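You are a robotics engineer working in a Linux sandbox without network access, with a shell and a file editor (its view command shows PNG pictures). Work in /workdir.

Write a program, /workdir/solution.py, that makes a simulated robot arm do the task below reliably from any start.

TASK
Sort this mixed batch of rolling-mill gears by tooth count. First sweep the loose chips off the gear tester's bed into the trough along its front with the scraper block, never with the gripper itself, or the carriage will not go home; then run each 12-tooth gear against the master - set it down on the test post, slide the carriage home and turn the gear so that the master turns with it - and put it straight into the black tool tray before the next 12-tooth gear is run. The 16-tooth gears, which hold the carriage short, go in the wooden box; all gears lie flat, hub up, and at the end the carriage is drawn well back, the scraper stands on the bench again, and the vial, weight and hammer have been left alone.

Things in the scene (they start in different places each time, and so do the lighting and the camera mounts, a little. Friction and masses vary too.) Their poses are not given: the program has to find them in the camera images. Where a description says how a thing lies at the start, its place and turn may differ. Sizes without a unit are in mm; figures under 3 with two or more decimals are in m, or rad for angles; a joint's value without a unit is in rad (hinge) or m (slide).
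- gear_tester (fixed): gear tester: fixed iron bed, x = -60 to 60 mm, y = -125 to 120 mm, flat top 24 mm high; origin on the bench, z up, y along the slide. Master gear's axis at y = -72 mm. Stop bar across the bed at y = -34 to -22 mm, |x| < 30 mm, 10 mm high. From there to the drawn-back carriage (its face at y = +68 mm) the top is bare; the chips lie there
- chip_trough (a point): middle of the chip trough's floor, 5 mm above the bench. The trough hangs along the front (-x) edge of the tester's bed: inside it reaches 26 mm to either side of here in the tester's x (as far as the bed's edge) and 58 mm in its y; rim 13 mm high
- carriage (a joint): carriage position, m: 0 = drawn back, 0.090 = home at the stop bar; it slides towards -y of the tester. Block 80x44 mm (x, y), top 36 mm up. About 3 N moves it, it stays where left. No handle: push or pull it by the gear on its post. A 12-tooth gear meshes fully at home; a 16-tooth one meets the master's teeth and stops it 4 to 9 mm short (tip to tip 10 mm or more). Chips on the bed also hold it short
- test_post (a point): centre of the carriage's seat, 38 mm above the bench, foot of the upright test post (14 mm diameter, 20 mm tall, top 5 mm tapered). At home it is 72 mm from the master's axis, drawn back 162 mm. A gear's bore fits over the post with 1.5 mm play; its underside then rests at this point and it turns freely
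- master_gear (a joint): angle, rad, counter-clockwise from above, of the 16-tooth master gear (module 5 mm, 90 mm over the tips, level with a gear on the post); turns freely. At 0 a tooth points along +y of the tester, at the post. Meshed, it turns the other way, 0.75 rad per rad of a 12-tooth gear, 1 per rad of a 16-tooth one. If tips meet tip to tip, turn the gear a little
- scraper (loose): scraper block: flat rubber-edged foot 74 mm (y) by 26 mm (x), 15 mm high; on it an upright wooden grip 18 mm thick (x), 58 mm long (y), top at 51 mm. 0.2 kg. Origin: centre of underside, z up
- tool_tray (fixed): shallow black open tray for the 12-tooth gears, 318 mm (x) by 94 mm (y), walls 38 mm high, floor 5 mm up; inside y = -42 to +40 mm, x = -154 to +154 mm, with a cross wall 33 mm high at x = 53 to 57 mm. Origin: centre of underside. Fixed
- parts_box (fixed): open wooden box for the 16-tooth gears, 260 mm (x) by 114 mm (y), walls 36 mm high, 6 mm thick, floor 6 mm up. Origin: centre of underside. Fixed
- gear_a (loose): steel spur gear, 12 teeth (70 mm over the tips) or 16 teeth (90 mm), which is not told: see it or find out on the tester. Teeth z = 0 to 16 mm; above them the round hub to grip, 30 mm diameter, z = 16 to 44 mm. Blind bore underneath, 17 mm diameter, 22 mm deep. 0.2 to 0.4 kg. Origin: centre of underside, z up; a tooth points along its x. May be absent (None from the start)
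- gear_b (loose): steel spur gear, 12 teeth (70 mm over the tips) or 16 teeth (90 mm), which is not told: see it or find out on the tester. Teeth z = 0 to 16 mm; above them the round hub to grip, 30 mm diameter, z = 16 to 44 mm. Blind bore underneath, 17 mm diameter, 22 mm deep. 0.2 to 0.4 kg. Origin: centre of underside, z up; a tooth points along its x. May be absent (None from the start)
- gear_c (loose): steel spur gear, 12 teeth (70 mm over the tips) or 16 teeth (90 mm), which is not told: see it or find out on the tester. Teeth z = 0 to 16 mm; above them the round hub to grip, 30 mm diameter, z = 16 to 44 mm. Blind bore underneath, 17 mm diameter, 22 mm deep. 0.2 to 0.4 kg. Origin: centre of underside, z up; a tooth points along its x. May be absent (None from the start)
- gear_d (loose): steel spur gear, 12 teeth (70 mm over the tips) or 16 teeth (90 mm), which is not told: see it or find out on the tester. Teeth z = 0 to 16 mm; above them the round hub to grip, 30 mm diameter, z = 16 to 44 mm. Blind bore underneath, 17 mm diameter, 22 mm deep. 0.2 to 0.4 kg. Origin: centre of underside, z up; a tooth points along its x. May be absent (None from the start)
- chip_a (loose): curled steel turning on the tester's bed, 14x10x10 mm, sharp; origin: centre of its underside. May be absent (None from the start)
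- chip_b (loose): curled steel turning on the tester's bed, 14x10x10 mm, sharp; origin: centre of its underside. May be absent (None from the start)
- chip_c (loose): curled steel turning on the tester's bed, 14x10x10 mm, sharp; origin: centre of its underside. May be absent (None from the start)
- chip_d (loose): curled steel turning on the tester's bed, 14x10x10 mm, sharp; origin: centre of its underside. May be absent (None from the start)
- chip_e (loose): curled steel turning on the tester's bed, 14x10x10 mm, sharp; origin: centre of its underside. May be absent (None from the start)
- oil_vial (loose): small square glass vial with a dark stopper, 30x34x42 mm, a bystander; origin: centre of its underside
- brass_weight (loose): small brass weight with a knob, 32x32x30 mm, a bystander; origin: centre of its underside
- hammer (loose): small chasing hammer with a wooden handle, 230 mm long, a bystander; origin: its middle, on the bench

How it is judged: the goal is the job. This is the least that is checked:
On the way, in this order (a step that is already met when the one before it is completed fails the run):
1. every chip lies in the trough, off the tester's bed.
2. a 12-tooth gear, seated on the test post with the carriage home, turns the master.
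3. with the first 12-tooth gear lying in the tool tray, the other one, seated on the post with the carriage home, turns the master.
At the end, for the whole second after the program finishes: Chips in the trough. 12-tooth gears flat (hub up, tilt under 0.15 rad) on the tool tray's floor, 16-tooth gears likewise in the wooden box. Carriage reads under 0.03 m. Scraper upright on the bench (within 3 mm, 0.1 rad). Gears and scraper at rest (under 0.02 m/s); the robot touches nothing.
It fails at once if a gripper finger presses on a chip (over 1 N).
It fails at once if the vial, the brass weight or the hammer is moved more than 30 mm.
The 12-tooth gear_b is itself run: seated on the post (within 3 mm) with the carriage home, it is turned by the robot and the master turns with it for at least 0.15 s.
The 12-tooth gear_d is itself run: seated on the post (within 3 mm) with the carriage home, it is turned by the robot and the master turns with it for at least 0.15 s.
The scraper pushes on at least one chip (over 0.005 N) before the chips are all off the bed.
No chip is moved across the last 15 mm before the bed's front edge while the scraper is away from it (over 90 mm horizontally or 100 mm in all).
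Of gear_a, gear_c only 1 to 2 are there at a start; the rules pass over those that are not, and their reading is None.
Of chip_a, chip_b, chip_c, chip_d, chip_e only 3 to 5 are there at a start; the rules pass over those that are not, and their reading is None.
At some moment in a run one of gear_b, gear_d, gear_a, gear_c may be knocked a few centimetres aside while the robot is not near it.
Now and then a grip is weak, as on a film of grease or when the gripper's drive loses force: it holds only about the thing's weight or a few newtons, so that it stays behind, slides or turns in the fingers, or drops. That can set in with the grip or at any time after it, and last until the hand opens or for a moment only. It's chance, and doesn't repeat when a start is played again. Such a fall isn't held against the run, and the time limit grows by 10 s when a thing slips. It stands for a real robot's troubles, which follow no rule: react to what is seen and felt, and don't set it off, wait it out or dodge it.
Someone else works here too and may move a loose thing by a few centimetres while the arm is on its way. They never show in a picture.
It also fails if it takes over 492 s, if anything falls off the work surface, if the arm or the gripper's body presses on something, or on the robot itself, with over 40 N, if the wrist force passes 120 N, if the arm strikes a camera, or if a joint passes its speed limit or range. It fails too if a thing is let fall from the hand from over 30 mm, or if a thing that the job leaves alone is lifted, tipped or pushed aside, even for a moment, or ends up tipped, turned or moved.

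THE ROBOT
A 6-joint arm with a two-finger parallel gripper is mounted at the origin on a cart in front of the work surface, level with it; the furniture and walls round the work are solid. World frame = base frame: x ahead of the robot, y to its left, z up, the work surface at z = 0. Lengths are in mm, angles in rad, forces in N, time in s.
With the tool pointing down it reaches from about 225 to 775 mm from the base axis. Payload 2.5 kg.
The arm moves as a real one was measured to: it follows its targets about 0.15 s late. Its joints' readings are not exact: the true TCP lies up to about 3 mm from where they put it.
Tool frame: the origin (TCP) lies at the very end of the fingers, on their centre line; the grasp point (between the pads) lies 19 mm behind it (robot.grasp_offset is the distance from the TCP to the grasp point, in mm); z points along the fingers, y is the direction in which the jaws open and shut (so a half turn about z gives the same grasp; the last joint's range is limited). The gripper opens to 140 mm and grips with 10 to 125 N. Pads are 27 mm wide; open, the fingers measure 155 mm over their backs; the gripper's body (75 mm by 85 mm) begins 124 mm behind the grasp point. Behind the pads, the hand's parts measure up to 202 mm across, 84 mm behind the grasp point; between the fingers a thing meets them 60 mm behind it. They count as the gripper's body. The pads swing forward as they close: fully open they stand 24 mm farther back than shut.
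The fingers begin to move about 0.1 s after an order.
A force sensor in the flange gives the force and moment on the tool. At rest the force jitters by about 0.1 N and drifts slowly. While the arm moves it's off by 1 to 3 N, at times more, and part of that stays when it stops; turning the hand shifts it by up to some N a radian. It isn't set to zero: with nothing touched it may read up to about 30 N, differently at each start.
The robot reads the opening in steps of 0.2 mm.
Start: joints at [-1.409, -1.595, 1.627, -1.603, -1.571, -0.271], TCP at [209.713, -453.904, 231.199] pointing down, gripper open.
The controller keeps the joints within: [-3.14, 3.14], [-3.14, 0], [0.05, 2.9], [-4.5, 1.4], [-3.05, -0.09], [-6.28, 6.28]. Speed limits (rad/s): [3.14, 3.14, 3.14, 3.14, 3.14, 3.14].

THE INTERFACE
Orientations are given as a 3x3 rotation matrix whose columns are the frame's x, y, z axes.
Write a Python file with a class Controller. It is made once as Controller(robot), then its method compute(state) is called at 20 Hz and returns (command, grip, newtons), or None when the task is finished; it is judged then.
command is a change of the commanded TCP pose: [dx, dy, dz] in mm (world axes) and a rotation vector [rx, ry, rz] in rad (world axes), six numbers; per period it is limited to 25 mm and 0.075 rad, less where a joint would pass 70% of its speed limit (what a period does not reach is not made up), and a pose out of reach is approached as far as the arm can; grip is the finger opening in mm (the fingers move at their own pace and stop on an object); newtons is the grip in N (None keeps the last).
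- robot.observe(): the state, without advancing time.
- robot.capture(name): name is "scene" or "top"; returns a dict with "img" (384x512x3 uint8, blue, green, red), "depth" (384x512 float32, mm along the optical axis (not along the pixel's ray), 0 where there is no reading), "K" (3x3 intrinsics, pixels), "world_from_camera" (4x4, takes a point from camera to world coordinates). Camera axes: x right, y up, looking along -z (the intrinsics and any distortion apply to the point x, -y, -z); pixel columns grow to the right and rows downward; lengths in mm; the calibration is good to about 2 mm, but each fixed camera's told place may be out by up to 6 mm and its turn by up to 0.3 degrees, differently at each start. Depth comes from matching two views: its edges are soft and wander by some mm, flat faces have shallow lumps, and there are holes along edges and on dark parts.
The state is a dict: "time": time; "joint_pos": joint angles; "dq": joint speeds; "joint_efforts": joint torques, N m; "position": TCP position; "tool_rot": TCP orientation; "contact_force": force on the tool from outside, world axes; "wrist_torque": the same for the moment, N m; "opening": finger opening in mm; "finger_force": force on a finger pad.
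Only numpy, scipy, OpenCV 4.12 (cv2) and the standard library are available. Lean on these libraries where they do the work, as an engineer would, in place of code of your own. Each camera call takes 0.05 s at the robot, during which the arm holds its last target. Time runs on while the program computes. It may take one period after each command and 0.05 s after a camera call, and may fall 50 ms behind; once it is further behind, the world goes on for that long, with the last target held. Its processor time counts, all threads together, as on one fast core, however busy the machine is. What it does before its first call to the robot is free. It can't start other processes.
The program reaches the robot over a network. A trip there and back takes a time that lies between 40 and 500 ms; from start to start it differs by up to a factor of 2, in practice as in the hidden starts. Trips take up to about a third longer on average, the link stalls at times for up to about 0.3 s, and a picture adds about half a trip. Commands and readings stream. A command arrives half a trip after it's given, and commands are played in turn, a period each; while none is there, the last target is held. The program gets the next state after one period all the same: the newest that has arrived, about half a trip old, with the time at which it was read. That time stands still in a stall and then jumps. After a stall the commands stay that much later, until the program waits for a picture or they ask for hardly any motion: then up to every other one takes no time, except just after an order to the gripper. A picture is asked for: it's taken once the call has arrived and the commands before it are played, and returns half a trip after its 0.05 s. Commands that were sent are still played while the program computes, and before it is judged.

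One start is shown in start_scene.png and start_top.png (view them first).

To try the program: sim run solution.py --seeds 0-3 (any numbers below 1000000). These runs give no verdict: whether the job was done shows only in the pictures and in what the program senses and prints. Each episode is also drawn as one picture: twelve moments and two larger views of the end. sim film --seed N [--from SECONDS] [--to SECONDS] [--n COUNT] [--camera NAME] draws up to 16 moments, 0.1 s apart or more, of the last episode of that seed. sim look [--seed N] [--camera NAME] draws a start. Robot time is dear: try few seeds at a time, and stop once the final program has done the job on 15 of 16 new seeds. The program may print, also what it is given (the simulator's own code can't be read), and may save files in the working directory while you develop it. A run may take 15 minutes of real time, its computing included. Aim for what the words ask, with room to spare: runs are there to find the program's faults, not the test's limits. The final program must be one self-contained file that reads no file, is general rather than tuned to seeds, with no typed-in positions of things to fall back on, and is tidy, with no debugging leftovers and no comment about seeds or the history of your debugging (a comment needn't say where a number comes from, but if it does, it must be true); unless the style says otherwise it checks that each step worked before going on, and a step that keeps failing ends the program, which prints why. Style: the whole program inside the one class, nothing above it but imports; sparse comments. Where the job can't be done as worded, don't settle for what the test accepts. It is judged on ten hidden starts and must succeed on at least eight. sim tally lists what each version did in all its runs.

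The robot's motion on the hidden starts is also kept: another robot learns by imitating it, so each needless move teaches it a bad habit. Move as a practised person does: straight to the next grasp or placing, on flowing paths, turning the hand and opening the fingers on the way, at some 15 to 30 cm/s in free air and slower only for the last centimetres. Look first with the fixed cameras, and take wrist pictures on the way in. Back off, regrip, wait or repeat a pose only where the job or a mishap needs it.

View /workdir/start_scene.png

View /workdir/start_top.png

```bash
cd /workdir; ls -la; sim --help; sim run --help; sim look --help; sim film --help; nproc; python3 -c "import cv2,scipy,numpy;print(cv2.__version__,scipy.__version__,numpy.__version__)"; python3 -c "import matplotlib"
```

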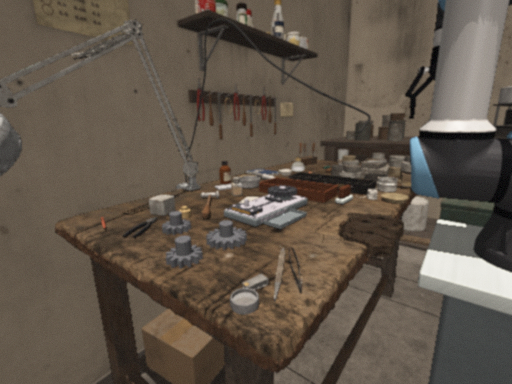

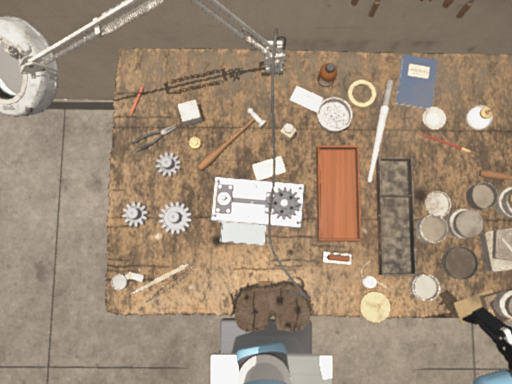

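```text
total 648
drwxr-xr-x  3 agent agent   4096 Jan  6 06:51 .
drwxr-xr-x 23 root  root    4096 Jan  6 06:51 ..
drwxr-xr-x  2 agent agent   4096 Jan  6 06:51 pics
-rw-r--r--  1 agent agent 320480 Jan  1  1970 start_scene.png
-rw-r--r--  1 agent agent 324944 Jan  1  1970 start_top.png
usage: sim [-h] {run,look,film,tally} ...

positional arguments:
  {run,look,film,tally}

options:
  -h, --help            show this help message and exit
usage: sim run [-h] [--seeds SEEDS] [--film] program

positional arguments:
  program

options:
  -h, --help     show this help message and exit
  --seeds SEEDS
  --film
usage: sim look [-h] [--seed SEED] [--camera CAMERA]

options:
  -h, --help       show this help message and exit
  --seed SEED
  --camera CAMERA
usage: sim film [-h] [--seed SEED] [--from START] [--to STOP] [--n N]
                [--camera CAMERA]

options:
  -h, --help       show this help message and exit
  --seed SEED
  --from START
  --to STOP
  --n N
  --camera CAMERA
4
4.12.0 1.16.1 2.3.5
Traceback (most recent call last):
  File "<string>", line 1, in <module>
    import matplotlib
ModuleNotFoundError: No module named 'matplotlib'
```

```bash
cd /workdir; mkdir -p data; cat > cap.py <<'E'
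import numpy as np, pickle, time, os
class Controller:
    def __init__(s, robot):
        s.r=robot
        d={'top':[robot.capture('top') for _ in range(4)],'scene':[robot.capture('scene') for _ in range(2)],'state':robot.observe()}
        n=len(os.listdir('/workdir/data'))
        pickle.dump(d,open('/workdir/data/c_%d_%d.pkl'%(time.time()*1000%1e9,os.getpid()),'wb'))
        print(d['state'], robot.grasp_offset, [a for a in dir(robot) if a[0]!='_'])
        print(d['top'][0]['K'],d['top'][0]['world_from_camera'],d['scene'][0]['K'],d['scene'][0]['world_from_camera'], d['top'][0].keys())
    def compute(s,st): return None
E
time sim run cap.py --seeds 0-1; ls data pics; sim tally
```

```text
seed 0: ran (4.85 s)
  peaks (forces smoothed over 0.04 s; joint_speed as a share of its limit): {'wrist_N': 0.04, 'joint_speed': 0.0}
  printed:
    {'time': 3.3667, 'joint_pos': array([-1.40928 , -1.594488,  1.6272  , -1.603524, -1.5708  , -0.271296]), 'dq': array([ 2.11871921e-05, -2.51350104e-04, -6.29686735e-05,  4.76313236e-04,
           -1.85277019e-03, -2.55402547e-06]), 'joint_efforts': array([ 2.80060249e-03, -2.25125482e+01, -2.37092232e+01, -2.63527486e+00,
            4.24011914e-03, -4.20782045e-03]), 'position': array([ 209.72370982, -453.90875728,  231.1954805 ]), 'tool_rot': array([[ 4.19425459e-01, -9.07789780e-01, -1.10491056e-06],
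           [-9.07789780e-01, -4.19425459e-01, -1.60599180e-05],
           [ 1.41156018e-05,  7.73896500e-06, -1.00000000e+00]]), 'contact_force': array([  3.92348573,   6.90243261, -11.78169167]), 'wrist_torque': array([ 0.22391561, -0.02090889,  0.06392674]), 'finger_force': 0.0, 'opening': 139.944} 18.8 ['Unreachable', 'capture', 'grasp_offset', 'observe']
    [[504.01474093   0.         262.56249871]
     [  0.         504.01474093 189.61815221]
     [  0.           0.           1.        ]] [[ 2.60684723e-03  9.85974925e-01 -1.66873158e-01  3.91331653e+02]
     [-9.99994124e-01  2.94182570e-03  1.76022593e-03  5.29437231e+01]
     [ 2.22645037e-03  1.66867588e-01  9.85976800e-01  1.35172278e+03]
     [ 0.00000000e+00  0.00000000e+00  0.00000000e+00  1.00000000e+00]] [[272.19086328   0.         255.61171085]
     [  0.         272.19086328 188.42881795]
     [  0.           0.           1.        ]] [[-8.06182775e-01  1.31036357e-01 -5.76973836e-01  9.59467270e+01]
     [-5.91112880e-01 -2.20556417e-01  7.75848201e-01  6.67231431e+02]
     [-2.55909603e-02  9.66532121e-01  2.55266062e-01  2.64808461e+02]
     [ 0.00000000e+00  0.00000000e+00  0.00000000e+00  1.00000000e+00]] dict_keys(['img', 'depth', 'K', 'world_from_camera'])
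seed 1: ran (4.54 s)
  peaks (forces smoothed over 0.04 s; joint_speed as a share of its limit): {'wrist_N': 0.04, 'joint_speed': 0.0}
  printed:
    {'time': 3.0667, 'joint_pos': array([-1.409328, -1.594548,  1.6272  , -1.603512, -1.5708  , -0.271284]), 'dq': array([-0.00080168, -0.00045944, -0.00100002,  0.00068588, -0.00018216,
           -0.00097963]), 'joint_efforts': array([-2.75998777e-03, -2.25028063e+01, -2.37125655e+01, -2.63124971e+00,
            1.00283088e-02, -4.93167755e-03]), 'position': array([ 209.70060063, -453.9107115 ,  231.22318375]), 'tool_rot': array([[ 4.19370991e-01, -9.07814944e-01,  6.61116367e-06],
           [-9.07814942e-01, -4.19370990e-01, -6.34354947e-05],
           [ 6.03602203e-05,  2.06012931e-05, -9.99999998e-01]]), 'contact_force': array([ 0.69743705, -7.15652934, -2.86991234]), 'wrist_torque': array([ 0.01920256,  0.00449148, -0.00162898]), 'finger_force': 0.0, 'opening': 139.944} 18.8 ['Unreachable', 'capture', 'grasp_offset', 'observe']
    [[504.01474093   0.         262.56249871]
     [  0.         504.01474093 189.61815221]
     [  0.           0.           1.        ]] [[-1.91271035e-02  9.89595674e-01 -1.42599287e-01  3.91107883e+02]
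     [-9.99809320e-01 -1.83702208e-02  6.62251095e-03  4.22531285e+01]
     [ 3.93402779e-03  1.42698766e-01  9.89758347e-01  1.34723903e+03]
     [ 0.00000000e+00  0.00000000e+00  0.00000000e+00  1.00000000e+00]] [[272.19086328   0.         255.61171085]
     [  0.         272.19086328 188.42881795]
     [  0.           0.           1.        ]] [[-7.81500872e-01  1.60788889e-01 -6.02829429e-01  1.12117830e+02]
     [-6.23884117e-01 -2.09140122e-01  7.53013292e-01  6.85616269e+02]
     [-4.99965019e-03  9.64576250e-01  2.63756822e-01  2.67477604e+02]
     [ 0.00000000e+00  0.00000000e+00  0.00000000e+00  1.00000000e+00]] dict_keys(['img', 'depth', 'K', 'world_from_camera'])
2 run
data:
c_218296034_865.pkl
c_218296251_864.pkl

pics:
version 1, cap.py: 2 runs, on seeds 0-1; peak wrist force 0 N, highest fall 0 mm, largest shift of a thing to be left alone 0 mm
The program as it stands hasn't run.

real	0m10.827s
user	0m0.029s
sys	0m0.000s
```

```bash
cd /workdir; rm data/*; sed -i '/print(/d' cap.py; for s in 0 1 2 3 4 5 6 7 8 9 10 11; do sim run cap.py --seeds $s | head -1; mv data/c_*.pkl data/s$s.pkl; done; ls data pics
cat > v.py <<'E'
import pickle,cv2,numpy as np
ims=[]
for s in range(12):
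    d=pickle.load(open(f'data/s{s}.pkl','rb'))
    ims.append(d['top'][0]['img'])
for k in range(2):
  cv2.imwrite(f'm{k}.png',np.vstack([np.hstack(ims[k*6+i*3:k*6+i*3+3]) for i in range(2)]))
E
python3 v.py
```

View /workdir/m0.png

View /workdir/m1.png

```text
seed 0: ran (4.85 s)
seed 1: ran (4.54 s)
seed 2: ran (5.53 s)
seed 3: ran (6.16 s)
seed 4: ran (5.98 s)
seed 5: ran (5.64 s)
seed 6: ran (6.27 s)
seed 7: ran (6.17 s)
seed 8: ran (4.88 s)
seed 9: ran (4.82 s)
seed 10: ran (4.95 s)
seed 11: ran (6.34 s)
data:
s0.pkl
s1.pkl
s10.pkl
s11.pkl
s2.pkl
s3.pkl
s4.pkl
s5.pkl
s6.pkl
s7.pkl
s8.pkl
s9.pkl

pics:
```

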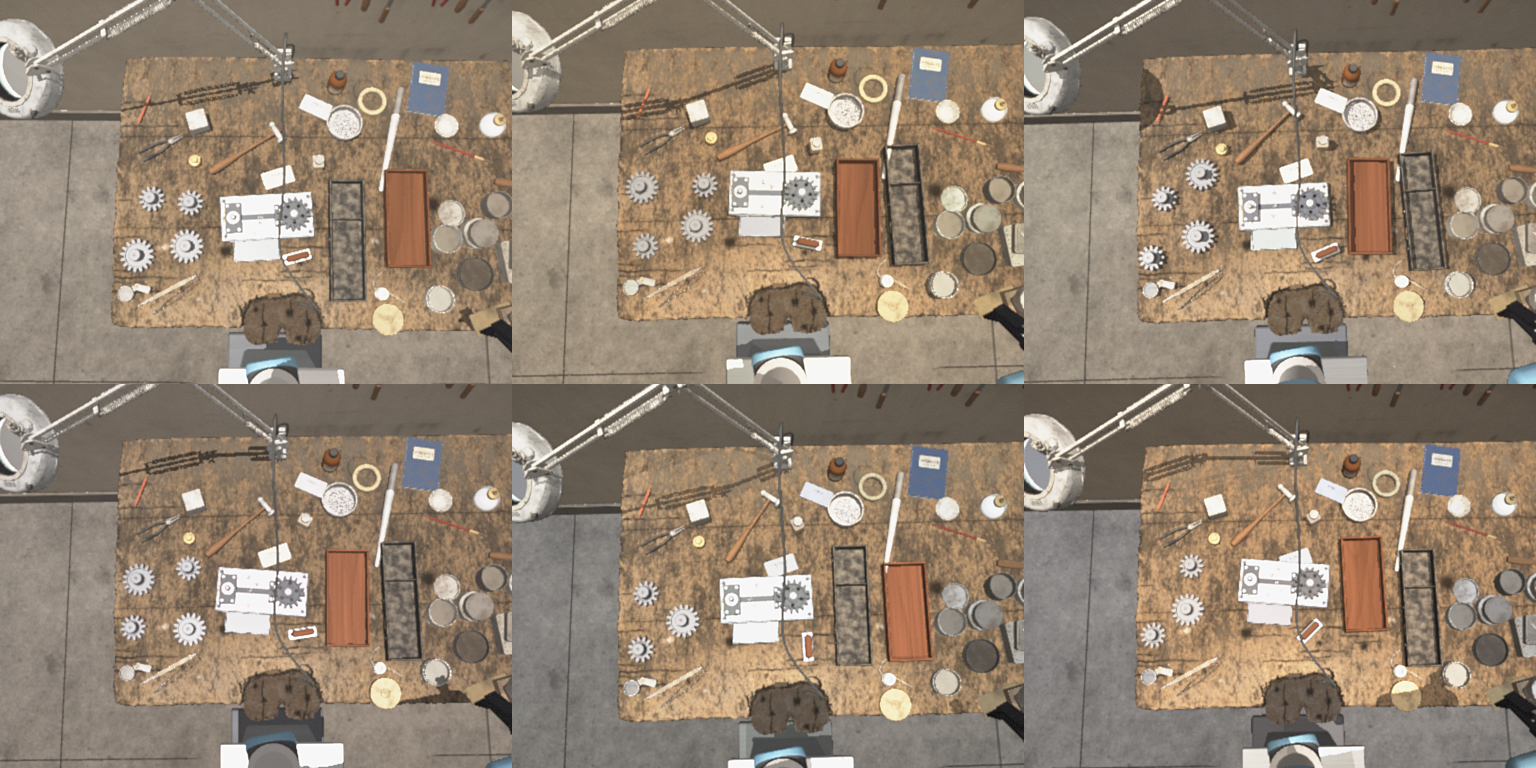

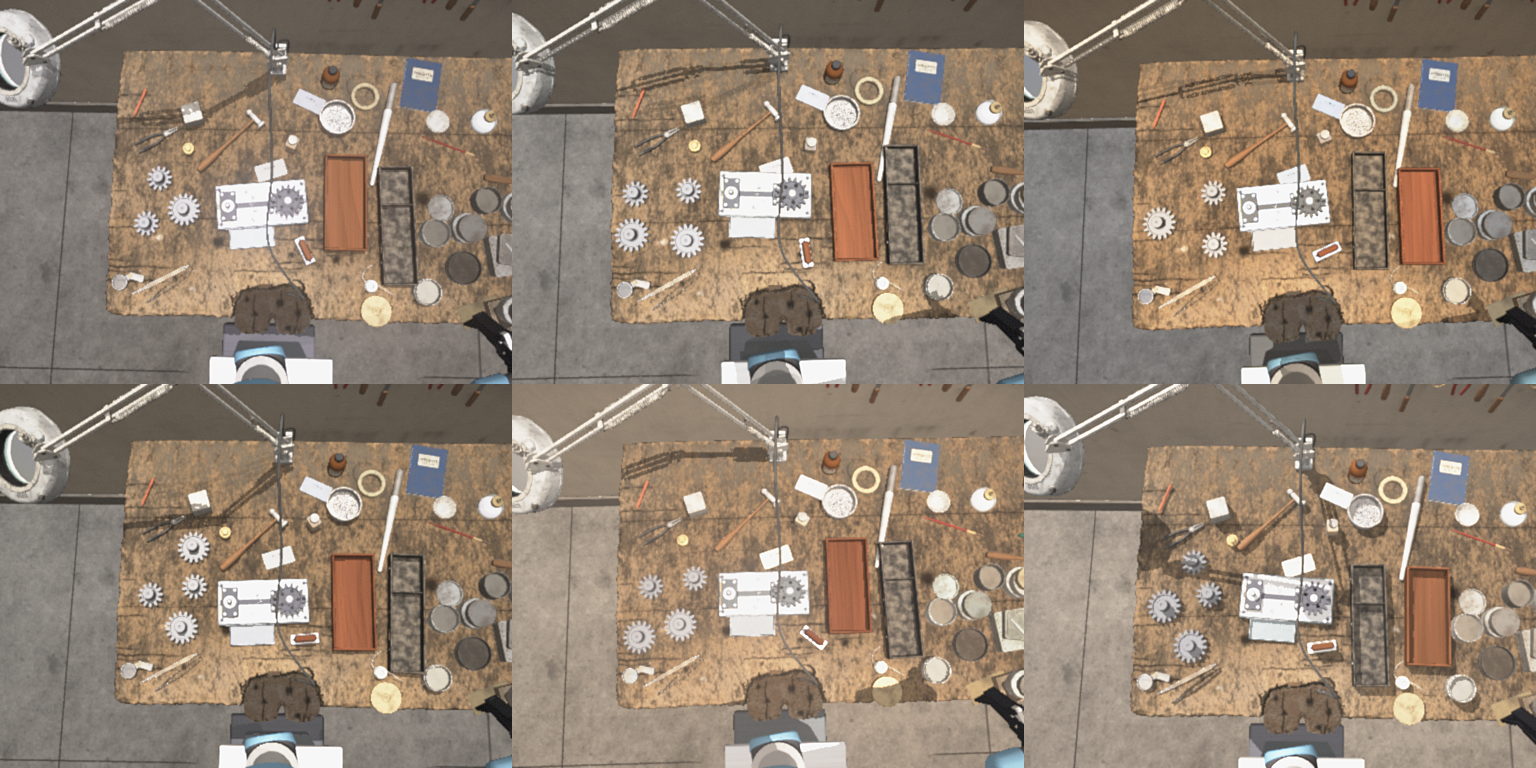

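```bash
cd /workdir; cat > u.py <<'E'
import pickle,cv2,numpy as np
def load(s): return pickle.load(open(f'data/s{s}.pkl','rb'))
def cloud(c,depth=None):
    d=c['depth'] if depth is None else depth
    K=c['K'];T=c['world_from_camera']
    v,u=np.mgrid[:384,:512]
    p=np.stack([(u-K[0,2])/K[0,0]*d,-(v-K[1,2])/K[1,1]*d,-d],-1)
    P=p@T[:3,:3].T+T[:3,3]; P[d==0]=np.nan
    return P
def proj(c,P):
    K=c['K'];T=c['world_from_camera']
    p=(P-T[:3,3])@T[:3,:3]
    return np.stack([K[0,2]+K[0,0]*p[...,0]/-p[...,2],K[1,2]-K[1,1]*p[...,1]/-p[...,2]],-1)
def ortho(c,img,z,x0=250,x1=850,y0=-450,y1=520,res=.7):
    X,Y=np.meshgrid(np.arange(x1,x0,-res),np.arange(y1,y0,-res),indexing='ij')
    uv=proj(c,np.stack([X,Y,X*0+z],-1)).astype(np.float32)
    return cv2.remap(img,uv[...,0],uv[...,1],cv2.INTER_CUBIC if img.dtype==np.uint8 else cv2.INTER_NEAREST)
def cm(h,lo=-10,hi=60):
    o=cv2.applyColorMap(np.clip(np.nan_to_num((h-lo)/(hi-lo))*255,0,255).astype(np.uint8),cv2.COLORMAP_TURBO); o[np.isnan(h)]=0; return o
E
cat > v.py <<'E'
from u import *
d=load(0);c=d['top'][0]
P=cloud(c)
cv2.imwrite('m0.png',np.vstack([ortho(c,c['img'],24),cm(ortho(c,P[...,2].astype(np.float32),24))]))
D=np.stack([x['depth'] for x in d['top']]);D[D==0]=np.nan
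print(np.nanmedian(np.nanstd(D,0)), np.mean(np.std([x['img'].astype(float) for x in d['top']],0)))
print([x['world_from_camera'][:3,3] for x in d['top']])
print(P[150:230:5,280:286,2].round())
s=d['scene'][0]
cv2.imwrite('m1.png',np.hstack([cv2.resize(s['img'][130:330,100:400],None,fx=3,fy=3,interpolation=cv2.INTER_CUBIC),cv2.resize(cm(cloud(s)[130:330,100:400,2]),None,fx=3,fy=3,interpolation=0)]))
E
python3 v.py
```

View /workdir/m0.png

View /workdir/m1.png

```text
2.892319 0.9843896652295451
[array([ 391.33165301,   52.94372306, 1351.72278482]), array([ 391.33165301,   52.94372306, 1351.72278482]), array([ 391.33165301,   52.94372306, 1351.72278482]), array([ 391.33165301,   52.94372306, 1351.72278482])]
[[ nan  nan  nan  nan  nan  nan]
 [ nan  nan  nan  nan  nan  nan]
 [ 10.  34.  nan  nan  nan  nan]
 [  8.  17.  nan  nan  nan  nan]
 [ 13.  nan  nan  nan  nan  nan]
 [ 31.  nan  nan  nan  nan  nan]
 [ nan  nan  nan  nan  nan  nan]
 [137. 229.  nan  nan  nan 180.]
 [ nan  nan  nan  nan  nan  nan]
 [ nan  nan  nan  nan  nan  nan]
 [ nan  nan  nan  nan  nan  nan]
 [ nan  nan  nan  nan  nan  66.]
 [ nan  nan  nan  nan  nan  90.]
 [284. 298. 264.  nan 101.  61.]
 [ nan  nan  nan  nan  85.  61.]
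 [ nan  nan  nan  74.  45.  39.]]
numpy/lib/_nanfunctions_impl.py:2015: RuntimeWarning: Degrees of freedom <= 0 for slice.
  var = nanvar(a, axis=axis, dtype=dtype, out=out, ddof=ddof,
```

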